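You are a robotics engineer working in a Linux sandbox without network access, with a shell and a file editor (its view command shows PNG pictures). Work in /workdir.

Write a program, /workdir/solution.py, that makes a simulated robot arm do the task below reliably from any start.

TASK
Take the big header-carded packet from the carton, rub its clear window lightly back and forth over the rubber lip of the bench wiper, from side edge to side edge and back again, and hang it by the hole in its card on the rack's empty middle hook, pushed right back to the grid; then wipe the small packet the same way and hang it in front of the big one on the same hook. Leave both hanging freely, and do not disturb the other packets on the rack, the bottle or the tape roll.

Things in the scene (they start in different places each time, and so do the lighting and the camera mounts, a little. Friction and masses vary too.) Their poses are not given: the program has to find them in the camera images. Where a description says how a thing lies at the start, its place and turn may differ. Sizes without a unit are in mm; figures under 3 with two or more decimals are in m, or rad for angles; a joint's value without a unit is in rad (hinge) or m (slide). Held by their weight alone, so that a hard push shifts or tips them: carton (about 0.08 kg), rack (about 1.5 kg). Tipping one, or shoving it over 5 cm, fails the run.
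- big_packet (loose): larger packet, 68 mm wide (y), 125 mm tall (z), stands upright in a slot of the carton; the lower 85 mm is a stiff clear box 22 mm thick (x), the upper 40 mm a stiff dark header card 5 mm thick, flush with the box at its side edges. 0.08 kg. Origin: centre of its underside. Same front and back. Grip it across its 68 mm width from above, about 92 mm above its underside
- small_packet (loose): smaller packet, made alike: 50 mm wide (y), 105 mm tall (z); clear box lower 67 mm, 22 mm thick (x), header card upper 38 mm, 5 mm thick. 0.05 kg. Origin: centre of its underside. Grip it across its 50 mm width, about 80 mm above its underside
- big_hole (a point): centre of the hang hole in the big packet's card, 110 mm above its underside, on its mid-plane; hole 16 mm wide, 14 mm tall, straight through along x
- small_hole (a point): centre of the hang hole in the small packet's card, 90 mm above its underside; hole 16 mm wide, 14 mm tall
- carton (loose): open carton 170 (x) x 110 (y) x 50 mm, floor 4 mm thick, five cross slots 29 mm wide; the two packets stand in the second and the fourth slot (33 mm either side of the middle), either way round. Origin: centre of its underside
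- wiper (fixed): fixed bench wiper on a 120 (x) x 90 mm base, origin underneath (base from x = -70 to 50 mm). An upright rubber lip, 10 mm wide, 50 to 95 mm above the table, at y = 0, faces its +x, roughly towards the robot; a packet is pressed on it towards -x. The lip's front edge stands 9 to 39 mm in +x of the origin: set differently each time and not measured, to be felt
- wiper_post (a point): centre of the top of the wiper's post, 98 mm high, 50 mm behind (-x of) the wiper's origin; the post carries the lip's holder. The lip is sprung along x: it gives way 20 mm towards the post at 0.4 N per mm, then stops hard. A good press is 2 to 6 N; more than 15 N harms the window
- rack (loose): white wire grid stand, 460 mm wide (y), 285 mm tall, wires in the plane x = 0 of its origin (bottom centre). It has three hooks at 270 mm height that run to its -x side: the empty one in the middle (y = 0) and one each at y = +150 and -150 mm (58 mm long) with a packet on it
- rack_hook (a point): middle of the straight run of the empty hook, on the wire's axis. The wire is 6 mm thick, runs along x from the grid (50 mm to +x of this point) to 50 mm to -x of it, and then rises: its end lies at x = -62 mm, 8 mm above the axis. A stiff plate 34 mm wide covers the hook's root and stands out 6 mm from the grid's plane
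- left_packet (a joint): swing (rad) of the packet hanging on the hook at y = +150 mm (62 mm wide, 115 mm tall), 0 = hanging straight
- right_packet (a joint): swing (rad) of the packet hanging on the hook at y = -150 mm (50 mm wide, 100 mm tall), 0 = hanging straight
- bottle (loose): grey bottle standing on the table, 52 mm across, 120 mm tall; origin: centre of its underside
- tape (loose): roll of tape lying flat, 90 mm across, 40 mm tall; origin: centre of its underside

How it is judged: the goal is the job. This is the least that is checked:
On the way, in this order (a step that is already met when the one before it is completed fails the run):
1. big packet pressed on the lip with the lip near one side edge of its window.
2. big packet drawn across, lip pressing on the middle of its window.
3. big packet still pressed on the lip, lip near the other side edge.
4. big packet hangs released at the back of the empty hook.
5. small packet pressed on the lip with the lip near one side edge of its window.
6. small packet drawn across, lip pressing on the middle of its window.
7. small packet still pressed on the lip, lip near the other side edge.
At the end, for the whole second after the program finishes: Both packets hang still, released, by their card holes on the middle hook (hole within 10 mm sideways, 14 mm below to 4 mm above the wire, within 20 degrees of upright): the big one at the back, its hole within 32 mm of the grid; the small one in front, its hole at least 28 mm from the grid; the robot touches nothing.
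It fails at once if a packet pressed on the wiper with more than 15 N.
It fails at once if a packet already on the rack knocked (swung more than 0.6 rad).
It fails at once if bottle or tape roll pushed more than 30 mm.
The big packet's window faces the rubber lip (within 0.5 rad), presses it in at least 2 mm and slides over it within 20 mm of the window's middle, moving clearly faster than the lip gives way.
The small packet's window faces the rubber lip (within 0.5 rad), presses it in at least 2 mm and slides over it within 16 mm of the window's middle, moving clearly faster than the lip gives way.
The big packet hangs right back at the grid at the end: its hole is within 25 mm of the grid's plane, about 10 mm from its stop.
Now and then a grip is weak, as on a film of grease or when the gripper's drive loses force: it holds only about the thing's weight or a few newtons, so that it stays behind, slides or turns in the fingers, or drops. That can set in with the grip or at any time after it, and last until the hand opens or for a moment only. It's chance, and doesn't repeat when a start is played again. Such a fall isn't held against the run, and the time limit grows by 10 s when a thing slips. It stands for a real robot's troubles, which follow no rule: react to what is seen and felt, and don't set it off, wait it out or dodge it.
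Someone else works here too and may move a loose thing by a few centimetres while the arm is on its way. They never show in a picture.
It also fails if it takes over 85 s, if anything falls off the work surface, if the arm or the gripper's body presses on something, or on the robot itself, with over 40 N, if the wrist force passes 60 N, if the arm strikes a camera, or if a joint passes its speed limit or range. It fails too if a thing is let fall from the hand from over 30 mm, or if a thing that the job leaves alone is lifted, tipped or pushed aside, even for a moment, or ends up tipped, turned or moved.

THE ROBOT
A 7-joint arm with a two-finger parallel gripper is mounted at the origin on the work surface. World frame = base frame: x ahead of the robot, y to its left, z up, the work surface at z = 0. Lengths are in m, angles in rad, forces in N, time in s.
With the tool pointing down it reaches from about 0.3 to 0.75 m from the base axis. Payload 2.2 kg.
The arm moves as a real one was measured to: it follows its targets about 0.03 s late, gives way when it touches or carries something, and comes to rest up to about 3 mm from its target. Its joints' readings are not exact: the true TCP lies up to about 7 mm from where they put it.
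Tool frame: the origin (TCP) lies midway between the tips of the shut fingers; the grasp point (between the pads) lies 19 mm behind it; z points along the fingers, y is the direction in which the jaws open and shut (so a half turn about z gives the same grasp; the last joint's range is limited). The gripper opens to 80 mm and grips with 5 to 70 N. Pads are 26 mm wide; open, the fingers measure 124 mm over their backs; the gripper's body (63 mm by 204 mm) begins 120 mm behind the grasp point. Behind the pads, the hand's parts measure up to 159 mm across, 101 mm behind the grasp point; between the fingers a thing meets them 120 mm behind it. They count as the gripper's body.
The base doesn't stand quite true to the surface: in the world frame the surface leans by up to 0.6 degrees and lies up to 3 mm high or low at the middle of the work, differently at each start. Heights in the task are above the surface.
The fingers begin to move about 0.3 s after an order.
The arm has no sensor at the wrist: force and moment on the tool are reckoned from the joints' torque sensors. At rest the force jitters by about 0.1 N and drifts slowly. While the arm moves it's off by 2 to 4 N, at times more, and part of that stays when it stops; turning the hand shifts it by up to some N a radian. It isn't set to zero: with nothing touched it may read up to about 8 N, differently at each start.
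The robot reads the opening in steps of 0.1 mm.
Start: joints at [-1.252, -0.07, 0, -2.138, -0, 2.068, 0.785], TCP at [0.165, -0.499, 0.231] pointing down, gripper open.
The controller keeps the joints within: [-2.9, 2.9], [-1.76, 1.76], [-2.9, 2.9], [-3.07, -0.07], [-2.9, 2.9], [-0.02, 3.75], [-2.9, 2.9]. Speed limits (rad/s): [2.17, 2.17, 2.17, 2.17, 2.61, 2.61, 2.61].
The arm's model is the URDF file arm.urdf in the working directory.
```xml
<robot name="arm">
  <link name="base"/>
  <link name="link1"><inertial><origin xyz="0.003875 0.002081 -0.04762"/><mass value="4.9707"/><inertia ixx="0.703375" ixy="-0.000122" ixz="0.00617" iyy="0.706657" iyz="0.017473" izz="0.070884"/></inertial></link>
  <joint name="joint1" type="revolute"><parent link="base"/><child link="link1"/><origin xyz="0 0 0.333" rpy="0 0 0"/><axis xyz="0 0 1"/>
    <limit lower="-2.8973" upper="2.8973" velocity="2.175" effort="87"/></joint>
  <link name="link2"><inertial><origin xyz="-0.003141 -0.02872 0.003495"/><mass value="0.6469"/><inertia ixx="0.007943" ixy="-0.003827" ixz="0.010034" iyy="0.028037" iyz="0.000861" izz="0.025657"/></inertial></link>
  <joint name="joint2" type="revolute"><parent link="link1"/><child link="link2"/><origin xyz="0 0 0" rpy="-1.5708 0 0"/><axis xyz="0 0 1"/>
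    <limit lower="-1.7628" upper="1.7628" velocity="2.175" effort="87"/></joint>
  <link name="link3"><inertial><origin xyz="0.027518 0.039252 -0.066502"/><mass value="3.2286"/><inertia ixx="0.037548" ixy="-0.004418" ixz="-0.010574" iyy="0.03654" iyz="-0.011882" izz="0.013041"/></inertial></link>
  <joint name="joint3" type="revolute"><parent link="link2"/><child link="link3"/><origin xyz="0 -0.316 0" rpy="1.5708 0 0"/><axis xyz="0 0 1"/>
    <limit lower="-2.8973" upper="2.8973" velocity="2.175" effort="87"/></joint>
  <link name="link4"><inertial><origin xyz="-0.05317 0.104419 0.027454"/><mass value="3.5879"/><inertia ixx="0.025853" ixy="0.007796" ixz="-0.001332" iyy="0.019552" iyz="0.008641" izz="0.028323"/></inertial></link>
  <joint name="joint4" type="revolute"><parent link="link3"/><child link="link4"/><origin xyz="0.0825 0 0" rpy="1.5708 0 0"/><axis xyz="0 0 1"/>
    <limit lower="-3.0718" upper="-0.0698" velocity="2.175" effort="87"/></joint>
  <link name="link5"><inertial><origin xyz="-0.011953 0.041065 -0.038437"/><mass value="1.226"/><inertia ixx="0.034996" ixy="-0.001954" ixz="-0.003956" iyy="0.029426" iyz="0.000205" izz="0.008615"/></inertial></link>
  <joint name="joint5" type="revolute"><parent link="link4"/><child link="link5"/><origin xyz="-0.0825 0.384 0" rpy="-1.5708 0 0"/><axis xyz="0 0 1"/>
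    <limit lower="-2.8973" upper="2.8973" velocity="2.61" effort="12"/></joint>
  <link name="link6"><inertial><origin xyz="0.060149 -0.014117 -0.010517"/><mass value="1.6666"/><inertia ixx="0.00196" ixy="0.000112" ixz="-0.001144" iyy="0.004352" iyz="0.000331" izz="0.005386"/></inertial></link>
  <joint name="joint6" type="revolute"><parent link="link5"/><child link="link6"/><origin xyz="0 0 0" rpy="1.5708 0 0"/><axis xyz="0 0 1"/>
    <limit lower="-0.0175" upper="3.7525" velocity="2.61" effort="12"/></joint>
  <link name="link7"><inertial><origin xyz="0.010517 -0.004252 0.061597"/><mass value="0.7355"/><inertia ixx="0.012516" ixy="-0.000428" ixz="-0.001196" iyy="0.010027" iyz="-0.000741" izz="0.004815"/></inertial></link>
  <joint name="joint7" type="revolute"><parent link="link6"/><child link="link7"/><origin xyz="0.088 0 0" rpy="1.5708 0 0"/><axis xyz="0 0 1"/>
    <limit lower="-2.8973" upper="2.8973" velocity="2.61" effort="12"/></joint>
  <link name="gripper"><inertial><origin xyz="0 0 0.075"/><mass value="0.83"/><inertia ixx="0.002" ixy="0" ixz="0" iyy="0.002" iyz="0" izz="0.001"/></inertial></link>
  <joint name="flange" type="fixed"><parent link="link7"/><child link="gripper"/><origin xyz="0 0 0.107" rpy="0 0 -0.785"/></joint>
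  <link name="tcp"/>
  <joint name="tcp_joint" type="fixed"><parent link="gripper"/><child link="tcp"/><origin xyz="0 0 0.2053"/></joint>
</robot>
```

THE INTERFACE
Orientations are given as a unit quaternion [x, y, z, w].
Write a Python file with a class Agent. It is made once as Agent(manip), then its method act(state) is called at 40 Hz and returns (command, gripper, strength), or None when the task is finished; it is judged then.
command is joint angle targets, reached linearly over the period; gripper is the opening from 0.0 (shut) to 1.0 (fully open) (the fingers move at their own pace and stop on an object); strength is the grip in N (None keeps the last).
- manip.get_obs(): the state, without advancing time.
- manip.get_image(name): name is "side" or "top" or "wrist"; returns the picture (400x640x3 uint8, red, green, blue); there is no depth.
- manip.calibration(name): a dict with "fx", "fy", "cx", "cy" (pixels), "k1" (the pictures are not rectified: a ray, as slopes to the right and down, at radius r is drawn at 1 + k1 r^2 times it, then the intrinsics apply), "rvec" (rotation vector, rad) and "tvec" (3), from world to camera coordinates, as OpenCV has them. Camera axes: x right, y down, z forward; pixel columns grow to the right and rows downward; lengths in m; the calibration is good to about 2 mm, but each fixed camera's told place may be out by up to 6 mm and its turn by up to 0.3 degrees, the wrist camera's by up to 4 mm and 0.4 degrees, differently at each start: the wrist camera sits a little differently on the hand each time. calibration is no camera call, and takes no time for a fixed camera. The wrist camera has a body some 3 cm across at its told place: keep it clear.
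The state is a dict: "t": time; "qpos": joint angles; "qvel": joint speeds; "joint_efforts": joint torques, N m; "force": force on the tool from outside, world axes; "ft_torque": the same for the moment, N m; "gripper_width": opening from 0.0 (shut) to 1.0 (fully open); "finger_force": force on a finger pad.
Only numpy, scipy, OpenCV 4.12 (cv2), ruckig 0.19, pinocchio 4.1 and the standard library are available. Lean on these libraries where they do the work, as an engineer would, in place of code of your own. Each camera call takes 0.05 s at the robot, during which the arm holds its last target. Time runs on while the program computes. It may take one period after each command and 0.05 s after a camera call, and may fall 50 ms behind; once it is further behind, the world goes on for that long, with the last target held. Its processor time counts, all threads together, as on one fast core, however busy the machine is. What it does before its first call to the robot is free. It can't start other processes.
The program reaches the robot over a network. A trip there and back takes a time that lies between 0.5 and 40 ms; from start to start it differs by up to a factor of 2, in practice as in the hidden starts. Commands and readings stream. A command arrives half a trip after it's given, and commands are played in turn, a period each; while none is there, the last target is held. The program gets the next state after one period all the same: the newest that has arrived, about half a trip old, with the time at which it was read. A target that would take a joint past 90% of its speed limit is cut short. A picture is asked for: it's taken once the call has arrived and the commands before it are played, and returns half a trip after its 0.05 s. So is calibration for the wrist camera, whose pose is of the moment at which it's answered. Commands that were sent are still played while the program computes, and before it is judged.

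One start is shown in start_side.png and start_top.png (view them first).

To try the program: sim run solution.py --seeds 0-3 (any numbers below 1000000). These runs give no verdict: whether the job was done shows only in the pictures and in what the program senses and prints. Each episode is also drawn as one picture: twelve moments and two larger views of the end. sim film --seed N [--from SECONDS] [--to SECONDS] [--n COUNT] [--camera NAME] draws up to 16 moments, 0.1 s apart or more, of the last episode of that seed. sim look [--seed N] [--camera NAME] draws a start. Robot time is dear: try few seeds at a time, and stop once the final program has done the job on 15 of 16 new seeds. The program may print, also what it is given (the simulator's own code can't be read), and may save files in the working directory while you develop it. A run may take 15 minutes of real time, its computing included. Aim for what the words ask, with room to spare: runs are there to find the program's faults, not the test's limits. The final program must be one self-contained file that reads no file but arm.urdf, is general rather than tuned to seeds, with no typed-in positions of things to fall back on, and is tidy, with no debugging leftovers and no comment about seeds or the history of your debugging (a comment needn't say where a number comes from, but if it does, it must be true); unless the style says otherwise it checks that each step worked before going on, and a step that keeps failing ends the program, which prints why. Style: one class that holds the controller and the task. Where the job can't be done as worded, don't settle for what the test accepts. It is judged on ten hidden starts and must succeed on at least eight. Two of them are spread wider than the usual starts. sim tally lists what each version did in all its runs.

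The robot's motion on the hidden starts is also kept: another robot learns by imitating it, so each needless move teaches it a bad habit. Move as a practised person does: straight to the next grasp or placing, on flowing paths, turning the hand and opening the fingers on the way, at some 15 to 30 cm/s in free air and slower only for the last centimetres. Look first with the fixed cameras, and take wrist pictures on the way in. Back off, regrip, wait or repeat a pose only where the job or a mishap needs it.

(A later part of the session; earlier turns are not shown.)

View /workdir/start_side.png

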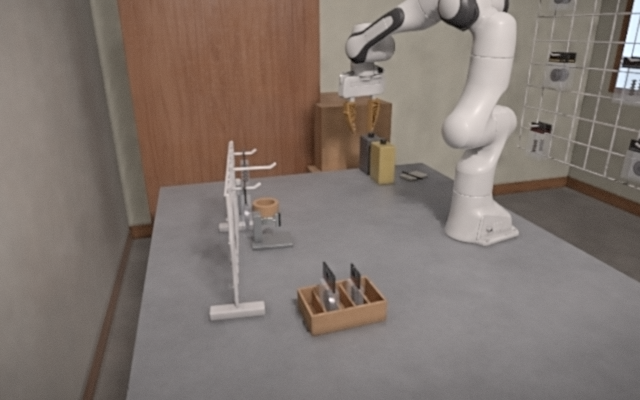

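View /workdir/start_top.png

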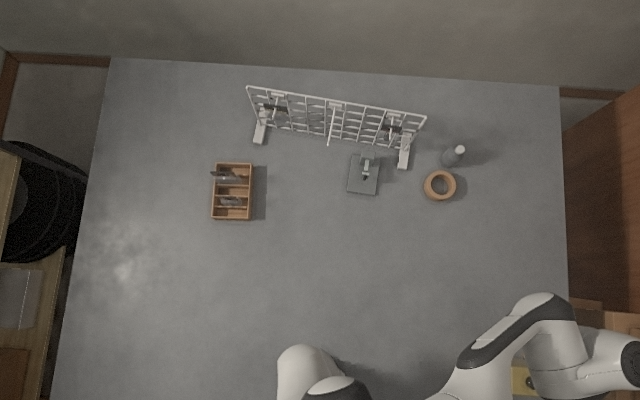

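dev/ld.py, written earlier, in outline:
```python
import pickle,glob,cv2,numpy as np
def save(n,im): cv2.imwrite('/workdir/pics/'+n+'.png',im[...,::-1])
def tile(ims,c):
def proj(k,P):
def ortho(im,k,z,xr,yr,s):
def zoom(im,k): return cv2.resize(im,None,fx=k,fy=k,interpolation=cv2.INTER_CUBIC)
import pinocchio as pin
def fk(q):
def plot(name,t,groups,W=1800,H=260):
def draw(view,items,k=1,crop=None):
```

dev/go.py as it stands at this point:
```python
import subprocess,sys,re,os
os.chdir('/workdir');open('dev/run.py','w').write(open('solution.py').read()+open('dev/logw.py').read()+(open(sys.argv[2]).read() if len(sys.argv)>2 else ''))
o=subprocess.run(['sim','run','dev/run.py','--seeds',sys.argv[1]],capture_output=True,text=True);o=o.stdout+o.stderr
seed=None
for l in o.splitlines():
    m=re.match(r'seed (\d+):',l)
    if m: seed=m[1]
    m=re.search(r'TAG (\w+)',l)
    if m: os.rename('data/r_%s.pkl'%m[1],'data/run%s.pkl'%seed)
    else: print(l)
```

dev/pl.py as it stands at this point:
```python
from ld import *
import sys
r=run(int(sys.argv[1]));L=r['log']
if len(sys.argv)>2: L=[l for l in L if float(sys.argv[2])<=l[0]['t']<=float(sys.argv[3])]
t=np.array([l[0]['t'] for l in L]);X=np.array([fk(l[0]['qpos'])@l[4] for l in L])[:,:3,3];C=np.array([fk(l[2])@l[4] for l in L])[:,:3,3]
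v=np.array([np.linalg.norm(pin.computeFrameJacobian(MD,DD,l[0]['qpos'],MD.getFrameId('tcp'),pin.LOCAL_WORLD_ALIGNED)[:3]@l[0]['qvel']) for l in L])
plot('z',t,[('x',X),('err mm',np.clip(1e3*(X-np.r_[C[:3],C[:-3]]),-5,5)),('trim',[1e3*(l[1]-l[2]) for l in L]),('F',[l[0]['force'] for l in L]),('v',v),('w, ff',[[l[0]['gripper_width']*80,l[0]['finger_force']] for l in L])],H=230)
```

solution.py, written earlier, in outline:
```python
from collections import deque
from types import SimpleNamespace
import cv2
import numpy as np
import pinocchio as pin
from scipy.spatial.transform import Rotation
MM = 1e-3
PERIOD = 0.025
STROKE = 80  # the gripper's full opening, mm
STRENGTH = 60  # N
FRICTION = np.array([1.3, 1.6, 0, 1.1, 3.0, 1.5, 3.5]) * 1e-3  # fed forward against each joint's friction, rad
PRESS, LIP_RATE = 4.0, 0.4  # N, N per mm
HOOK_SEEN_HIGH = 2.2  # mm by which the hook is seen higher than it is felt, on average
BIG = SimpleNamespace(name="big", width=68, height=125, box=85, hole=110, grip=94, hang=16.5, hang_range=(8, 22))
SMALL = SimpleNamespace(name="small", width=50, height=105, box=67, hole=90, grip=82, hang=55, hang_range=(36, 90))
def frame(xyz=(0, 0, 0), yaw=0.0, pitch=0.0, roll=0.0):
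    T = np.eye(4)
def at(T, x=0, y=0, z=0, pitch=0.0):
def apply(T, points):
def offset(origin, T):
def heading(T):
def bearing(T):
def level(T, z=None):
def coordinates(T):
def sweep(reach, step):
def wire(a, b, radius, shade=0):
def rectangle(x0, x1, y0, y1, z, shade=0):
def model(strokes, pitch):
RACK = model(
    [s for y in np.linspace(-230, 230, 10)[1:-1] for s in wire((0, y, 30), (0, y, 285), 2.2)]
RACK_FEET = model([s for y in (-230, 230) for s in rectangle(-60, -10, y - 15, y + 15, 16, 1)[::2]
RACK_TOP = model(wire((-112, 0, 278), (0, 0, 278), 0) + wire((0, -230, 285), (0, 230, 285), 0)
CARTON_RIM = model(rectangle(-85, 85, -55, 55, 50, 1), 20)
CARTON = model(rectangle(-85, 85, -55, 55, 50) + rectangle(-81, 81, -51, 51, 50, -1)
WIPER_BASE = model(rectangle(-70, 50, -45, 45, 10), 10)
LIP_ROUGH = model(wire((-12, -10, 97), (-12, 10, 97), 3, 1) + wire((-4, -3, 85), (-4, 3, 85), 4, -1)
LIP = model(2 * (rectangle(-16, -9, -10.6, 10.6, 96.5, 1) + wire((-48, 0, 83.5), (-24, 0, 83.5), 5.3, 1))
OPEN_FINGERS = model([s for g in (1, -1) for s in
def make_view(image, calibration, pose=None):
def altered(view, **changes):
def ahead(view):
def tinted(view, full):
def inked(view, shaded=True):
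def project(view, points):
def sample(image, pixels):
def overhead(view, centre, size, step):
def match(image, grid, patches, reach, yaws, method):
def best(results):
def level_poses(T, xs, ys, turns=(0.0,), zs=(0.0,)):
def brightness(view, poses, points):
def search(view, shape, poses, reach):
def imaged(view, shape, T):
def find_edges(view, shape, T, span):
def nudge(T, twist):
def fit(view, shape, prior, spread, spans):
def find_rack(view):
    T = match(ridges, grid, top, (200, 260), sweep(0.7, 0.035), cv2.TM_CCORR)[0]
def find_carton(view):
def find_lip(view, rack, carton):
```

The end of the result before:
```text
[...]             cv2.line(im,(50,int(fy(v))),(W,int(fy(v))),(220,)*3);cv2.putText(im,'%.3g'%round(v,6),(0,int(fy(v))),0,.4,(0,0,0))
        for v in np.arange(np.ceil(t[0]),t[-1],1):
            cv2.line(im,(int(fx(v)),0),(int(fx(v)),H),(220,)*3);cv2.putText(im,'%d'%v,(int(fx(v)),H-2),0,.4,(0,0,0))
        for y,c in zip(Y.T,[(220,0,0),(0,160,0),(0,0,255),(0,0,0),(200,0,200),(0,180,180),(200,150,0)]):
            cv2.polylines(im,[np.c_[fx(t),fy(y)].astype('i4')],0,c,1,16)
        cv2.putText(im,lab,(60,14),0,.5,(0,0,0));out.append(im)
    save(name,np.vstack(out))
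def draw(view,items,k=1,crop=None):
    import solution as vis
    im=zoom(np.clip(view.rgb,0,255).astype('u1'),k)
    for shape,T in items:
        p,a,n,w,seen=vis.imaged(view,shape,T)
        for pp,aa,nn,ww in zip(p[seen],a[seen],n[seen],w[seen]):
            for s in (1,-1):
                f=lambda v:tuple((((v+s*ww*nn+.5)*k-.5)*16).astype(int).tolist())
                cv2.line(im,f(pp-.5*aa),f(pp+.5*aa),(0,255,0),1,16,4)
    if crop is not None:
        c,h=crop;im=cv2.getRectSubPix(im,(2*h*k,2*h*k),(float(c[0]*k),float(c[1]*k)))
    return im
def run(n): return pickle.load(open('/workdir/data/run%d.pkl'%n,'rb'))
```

```bash
cd /workdir/dev; python3 -c "
from ld import *
r=run(17);print(r['pics'][-1]['mount'].round(3))"; python3 go.py 20-23
```

```text
[[ 0.002 -0.965 -0.264  0.075]
 [ 1.     0.002  0.001  0.021]
 [-0.    -0.264  0.965 -0.183]
 [ 0.     0.     0.     1.   ]]
seed 20: ran (45.33 s, 0.21 s of it while the program computed)
  peaks (forces smoothed over 0.04 s; joint_speed as a share of its limit): {'wrist_N': 5.02, 'joint_speed': 0.67}; upsets: ['rack was moved 26 mm at 12.9 s']
  printed:
    5.0 s: the big packet slipped out of the fingers.
    Both packets are wiped and hung.
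    
    big lean 0.43 | 2.5 carton [-1.6 3.  3. ] 0.73 | 2.5 in_slot [ 373. -408. 117.] -0.00 | 2.5 in_slot [ 429. -389. 117.] 0.78 | wipe False 0.0 N depth -86.1 | 
    big lean 0.43 | 7.3 carton [-0.3 -0.1 0.3] 0.70 | 7.3 in_slot [ 372. -415. 117.] -0.00 | 7.3 in_slot [ 439. -409. 117.] -0.03 | 7.3 in_slot [ 334. -424. 117.] -0.00 | 7.3 in_slot [ 372. -415. 117.] -0.00 | 7.3 in_slot [ 392. -403. 117.] -0.00 | 7.3 in_slot [ 439. -409. 117.] -0.03 | 7.3 in_slot [ 467. -385. 117.] -0.05 | 12.6 lip [-2.3 -2. -0.1] 0.78 | 12.6 held [0.4 0. 6.7] 1.95 | wipe True 3.4 N depth 11.0 | 18.1 rack [-17.6 18.  -1.2] 0.78 | 18.1 held [0.5 0.6 6.7] 1.76 | 18.8 rack [ 0.2 -0.5 -0.6] 0.71 | 18.8 held [0.4 0.5 6.8] 1.72 | thread True [0.2 0.4 2.1] | 21.4 held [0.3 0.5 7.3] 1.33 | 22.1 on_hook [-16.7  1.6 263.8] 1.77 | 
    small lean 0.52 | 25.4 carton [ 1.4 0.1 -0. ] 0.88 | 25.4 in_slot [ 435. -411.  97.] -0.00 | 
    small lean 0.52 | 30.4 carton [0.5 0.1 0.2] 0.84 | 30.4 in_slot [ 439. -420.  98.] 0.00 | 30.4 in_slot [ 332. -433.  98.] 0.00 | 30.4 in_slot [ 366. -402.  98.] 0.48 | 30.4 in_slot [ 400. -428.  98.] 0.00 | 30.4 in_slot [ 439. -420.  98.] 0.00 | 30.4 in_slot [ 468. -383.  98.] 0.21 | 35.0 lip [ 0.2 -0.7 -0.4] 0.82 | 35.0 held [0. 0.6 1.7] 1.68 | wipe True 3.4 N depth 11.0 | 40.1 rack [-0.1 1.3 -0. ] 0.75 | 40.1 held [0.1 0.7 1.2] 1.57 | thread True [-0.9 -2.1 -0.5] | 42.4 held [0. 0.7 1.3] 1.40 | 43.0 on_hook [-54.9  0.7 263.8] 1.86
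    weak [4.3]
seed 21: ran (31.81 s, 0.19 s of it while the program computed)
  peaks (forces smoothed over 0.04 s; joint_speed as a share of its limit): {'wrist_N': 5.59, 'joint_speed': 0.51}
  printed:
    Both packets are wiped and hung.
    
    big lean 0.43 | 2.6 carton [-1.4 -9.9 6.3] 0.73 | 2.6 in_slot [ 470. -182. 120.] 0.65 | 2.6 in_slot [ 538. -201. 120.] 0.00 | 6.5 lip [ 5.6 9.3 -0.7] 0.85 | 6.5 held [-0.7 -0.8 -0.9] 0.97 | wipe True 4.0 N depth 11.0 | 11.8 rack [ -4.1 -11.2 -1.5] 0.82 | 11.8 held [-0.8 0.1 -0. ] 0.94 | thread True [-1.9 0.1 0.2] | 14.5 held [-0.7 -0.2 1.5] 0.82 | 15.1 on_hook [-16.6  0. 263.8] 1.09 | 
    small lean 0.43 | 17.3 carton [-0.4 -0.9 -0.7] 0.85 | 17.3 in_slot [ 533. -199. 100.] 0.75 | 21.6 lip [-0.1 0.1 -0.8] 0.84 | 21.6 held [-0.6 -0.6 -0.9] 0.85 | wipe True 4.3 N depth 11.0 | 26.7 rack [ 0.1 -0.5 0.1] 0.75 | 26.7 held [-0.7 -0.6 -1.9] 0.74 | thread True [-1.8 -0.2 -0.9] | 28.9 held [-0.6 0.1 -2.8] 0.83 | 29.5 on_hook [-54.9  0.4 263.8] 1.12
    weak []
seed 22: ran (34.38 s, 0.14 s of it while the program computed)
  peaks (forces smoothed over 0.04 s; joint_speed as a share of its limit): {'wrist_N': 7.04, 'joint_speed': 0.48}
  printed:
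    Both packets are wiped and hung.
    
    big lean 0.26 | 3.9 carton [6.9 2.6 2.9] 0.81 | 3.9 in_slot [349. 247. 117.] 0.43 | 3.9 in_slot [418. 254. 117.] -0.00 | 8.2 lip [-5.8 -0. -0.6] 0.91 | 8.2 held [-0.5 0.3 -1.7] 1.14 | wipe True 5.6 N depth 14.5 | 13.7 rack [ 4.9 -2.9 -0.8] 0.81 | 13.7 held [-0.4 0.3 -1.5] 1.30 | thread True [ 0.9 0.4 -1.1] | 16.4 held [-0.6 0.3 -1.6] 1.44 | 17.0 on_hook [-1.610e+01 -2.000e-01 2.638e+02] 1.06 | 
    small lean 0.26 | 19.9 carton [ 0.4 -0.8 -0.7] 0.84 | 19.9 in_slot [411. 268. 96.] 0.70 | 24.4 lip [-0.1 -0.1 -0.6] 0.93 | 24.4 held [-0.9 0.5 -2.9] 1.03 | wipe True 4.4 N depth 11.0 | 29.3 rack [-0.2 -0.1 0.2] 0.74 | 29.3 held [-1.  0.4 -2.9] 1.24 | thread True [ 0.8 -0.1 -1.3] | 31.5 held [-1.  0.4 -2.9] 1.28 | 32.1 on_hook [-54.5 -0.5 263.8] 0.92
    weak []
seed 23: ran (35.23 s, 0.14 s of it while the program computed)
  peaks (forces smoothed over 0.04 s; joint_speed as a share of its limit): {'wrist_N': 6.38, 'joint_speed': 0.43}; upsets: ['rack was moved 27 mm at 7.8 s']
  printed:
    Both packets are wiped and hung.
    
    big lean 0.26 | 4.1 carton [2.1 3.1 5.9] 0.80 | 4.1 in_slot [516. 286. 120.] 0.78 | 4.1 in_slot [587. 266. 120.] 0.00 | 8.5 lip [-0.9 -0.6 -0.6] 0.89 | 8.5 held [-0.3 -0.2 -0.7] 1.47 | wipe True 4.8 N depth 11.0 | 13.6 rack [19.7 16.7 1.6] 0.88 | 13.6 held [-0.2 -0.2 -0.7] 1.54 | 14.3 rack [-0.6 -0.4 1. ] 0.82 | 14.3 held [-0.3 -0.2 -0.8] 1.47 | thread True [ 2.1 0.1 -0.1] | 16.9 held [-0.3 -0.2 -0.5] 1.39 | 17.5 on_hook [-1.630e+01 -1.000e-01 2.638e+02] 0.80 | 
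    small lean 0.26 | 20.4 carton [ 0.4 -0.4 -0.3] 0.90 | 20.4 in_slot [587. 286. 100.] 0.36 | 25.0 lip [ 0. -0.3 -0.5] 0.88 | 25.0 held [-0.5 0. -0.5] 1.55 | wipe True 4.4 N depth 8.0 | 30.1 rack [ 0.6 0.3 -0.6] 0.75 | 30.1 held [-0.5 0. -0.6] 1.54 | thread True [ 1.2 -0.2 0.1] | 32.4 held [-0.5 -0. -0.3] 1.35 | 32.9 on_hook [-55.  -1. 263.8] 0.99
    weak []
seed 20 drawn, picture: /workdir/pics/film_83_20.png
seed 21 drawn, picture: /workdir/pics/film_83_21.png
seed 22 drawn, picture: /workdir/pics/film_83_22.png
seed 23 drawn, picture: /workdir/pics/film_83_23.png
4 run
```

```bash
cd /workdir/dev; python3 -c "
from ld import *
r=run(20);P=r['pics'];print([(p['cam'],round(p['st']['t'],1)) for p in P])
save('a',tile([zoom(p['im'],1.4) for p in [P[i] for i in (2,3,4,10,11,12)]],2))"; python3 pl.py 20 2 31; cd ..; sim film --seed 20 --from 2.5 --to 11 --n 16
```

View /workdir/pics/a.png

View /workdir/pics/z.png

```text
[('top', 0.1), ('wrist', 0.1), ('wrist', 2.5), ('wrist', 7.3), ('wrist', 8.2), ('wrist', 12.6), ('wrist', 18.1), ('wrist', 18.8), ('wrist', 21.4), ('wrist', 22.1), ('wrist', 25.4), ('wrist', 30.4), ('wrist', 35.0), ('wrist', 40.1), ('wrist', 42.4), ('wrist', 43.0)]
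picture: /workdir/pics/part_0_20.png
```

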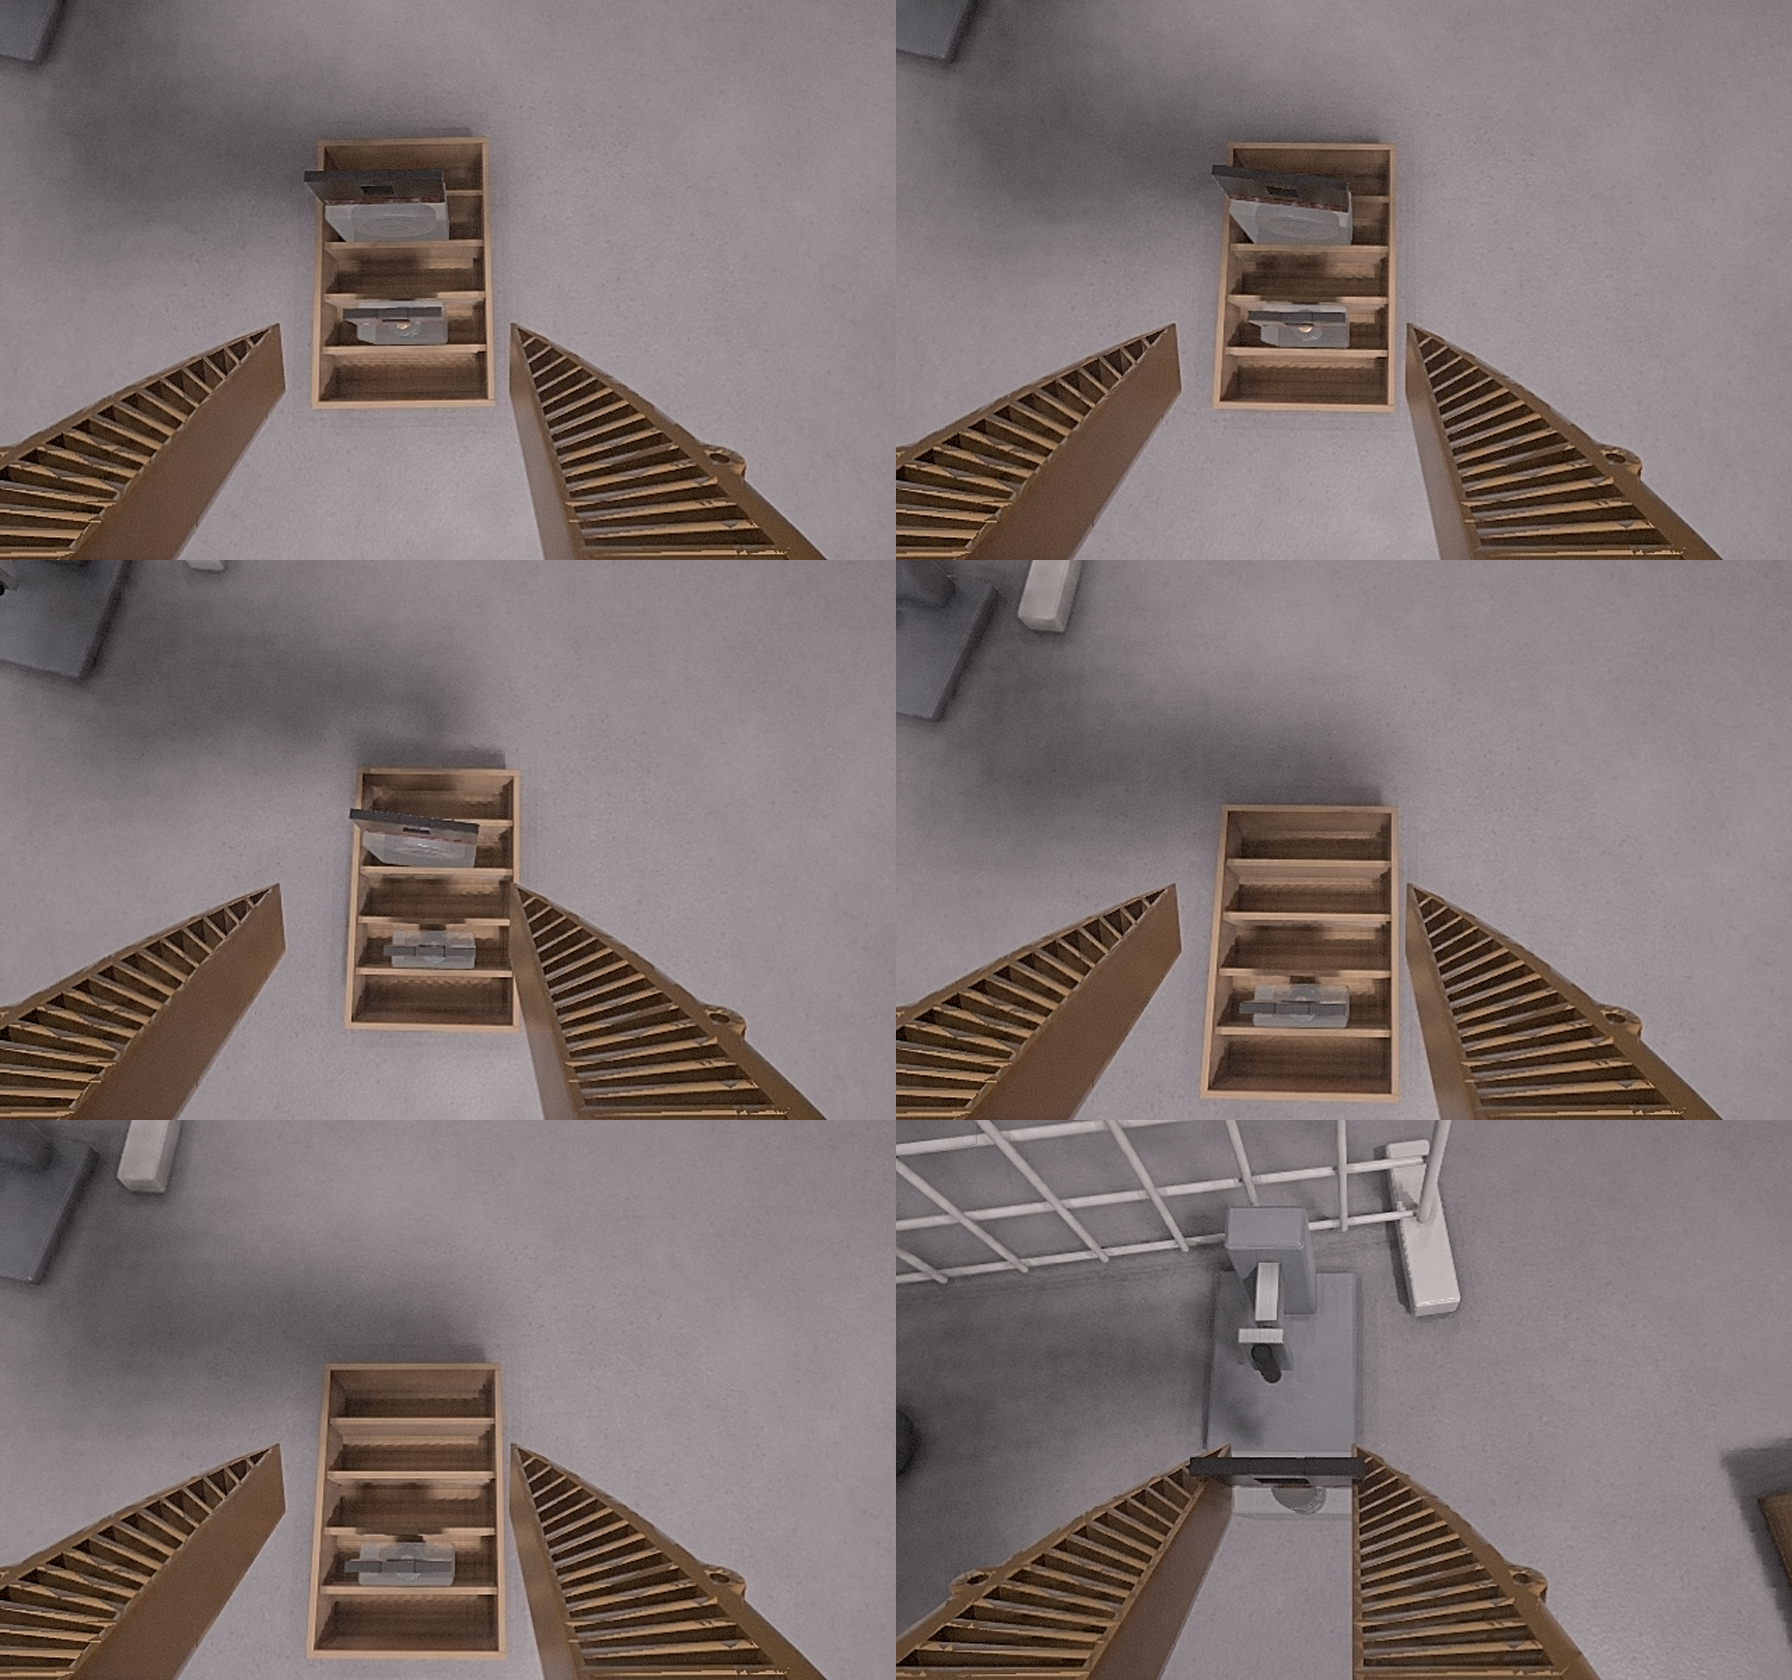

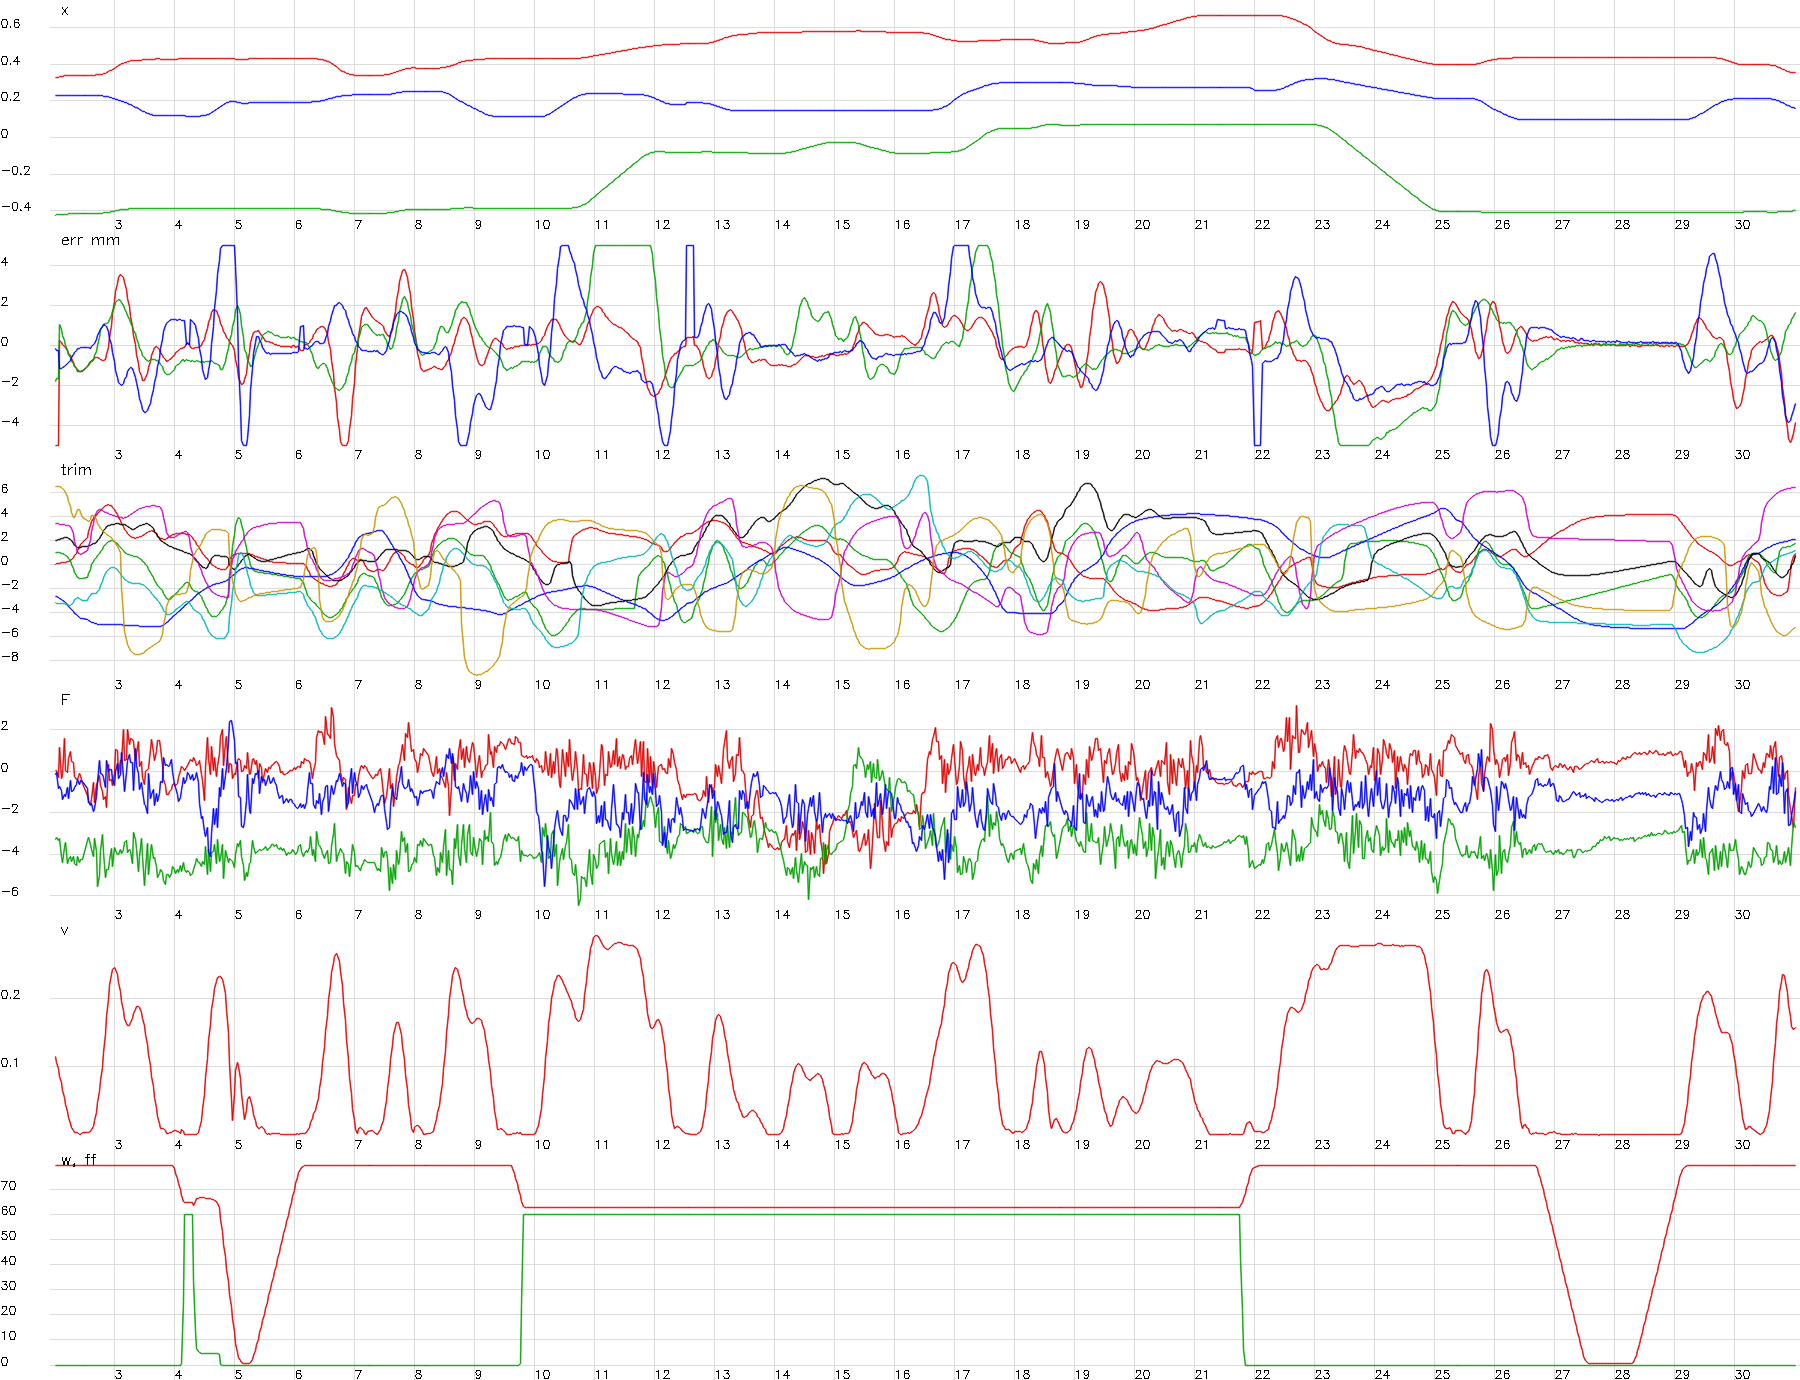

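```bash
cd /workdir/dev; cat > t10.py <<'E'
from ld import *
import sys
from solution import offset
rows=[]
for n in map(int,sys.argv[1:]):
    r=run(n);L=r['log']
    d=np.array([11-offset(l[5],fk(l[0]['qpos'])@l[4])[0] for l in L]);zz=np.array([offset(l[5],fk(l[0]['qpos'])@l[4]) for l in L])
    F=np.array([l[0]['force']@l[5][:3,0] for l in L]);on=(d>3)&(np.abs(zz[:,1])<40)&(zz[:,2]<160)&(d<25)
    for s in np.flatnonzero(on[1:]&~on[:-1]):
        a=s-75;t=np.arange(220)/40
        rows.append(('%d'%n,np.c_[np.clip(d[a:a+220]*.4,-1,9),np.convolve(F[a:a+220]-F[a:a+40].mean(),np.ones(4)/4,'same')]))
plot('z',t,rows,W=1200,H=170)
E
PYTHONPATH=/workdir python3 t10.py 20 21 22 23
```

View /workdir/pics/z.png

```text
Traceback (most recent call last):
  File "/workdir/dev/t10.py", line 1, in <module>
    from ld import *
  File "/workdir/dev/ld.py", line 1, in <module>
    import pickle,glob,cv2,numpy as np
ModuleNotFoundError: No module named 'cv2'
```

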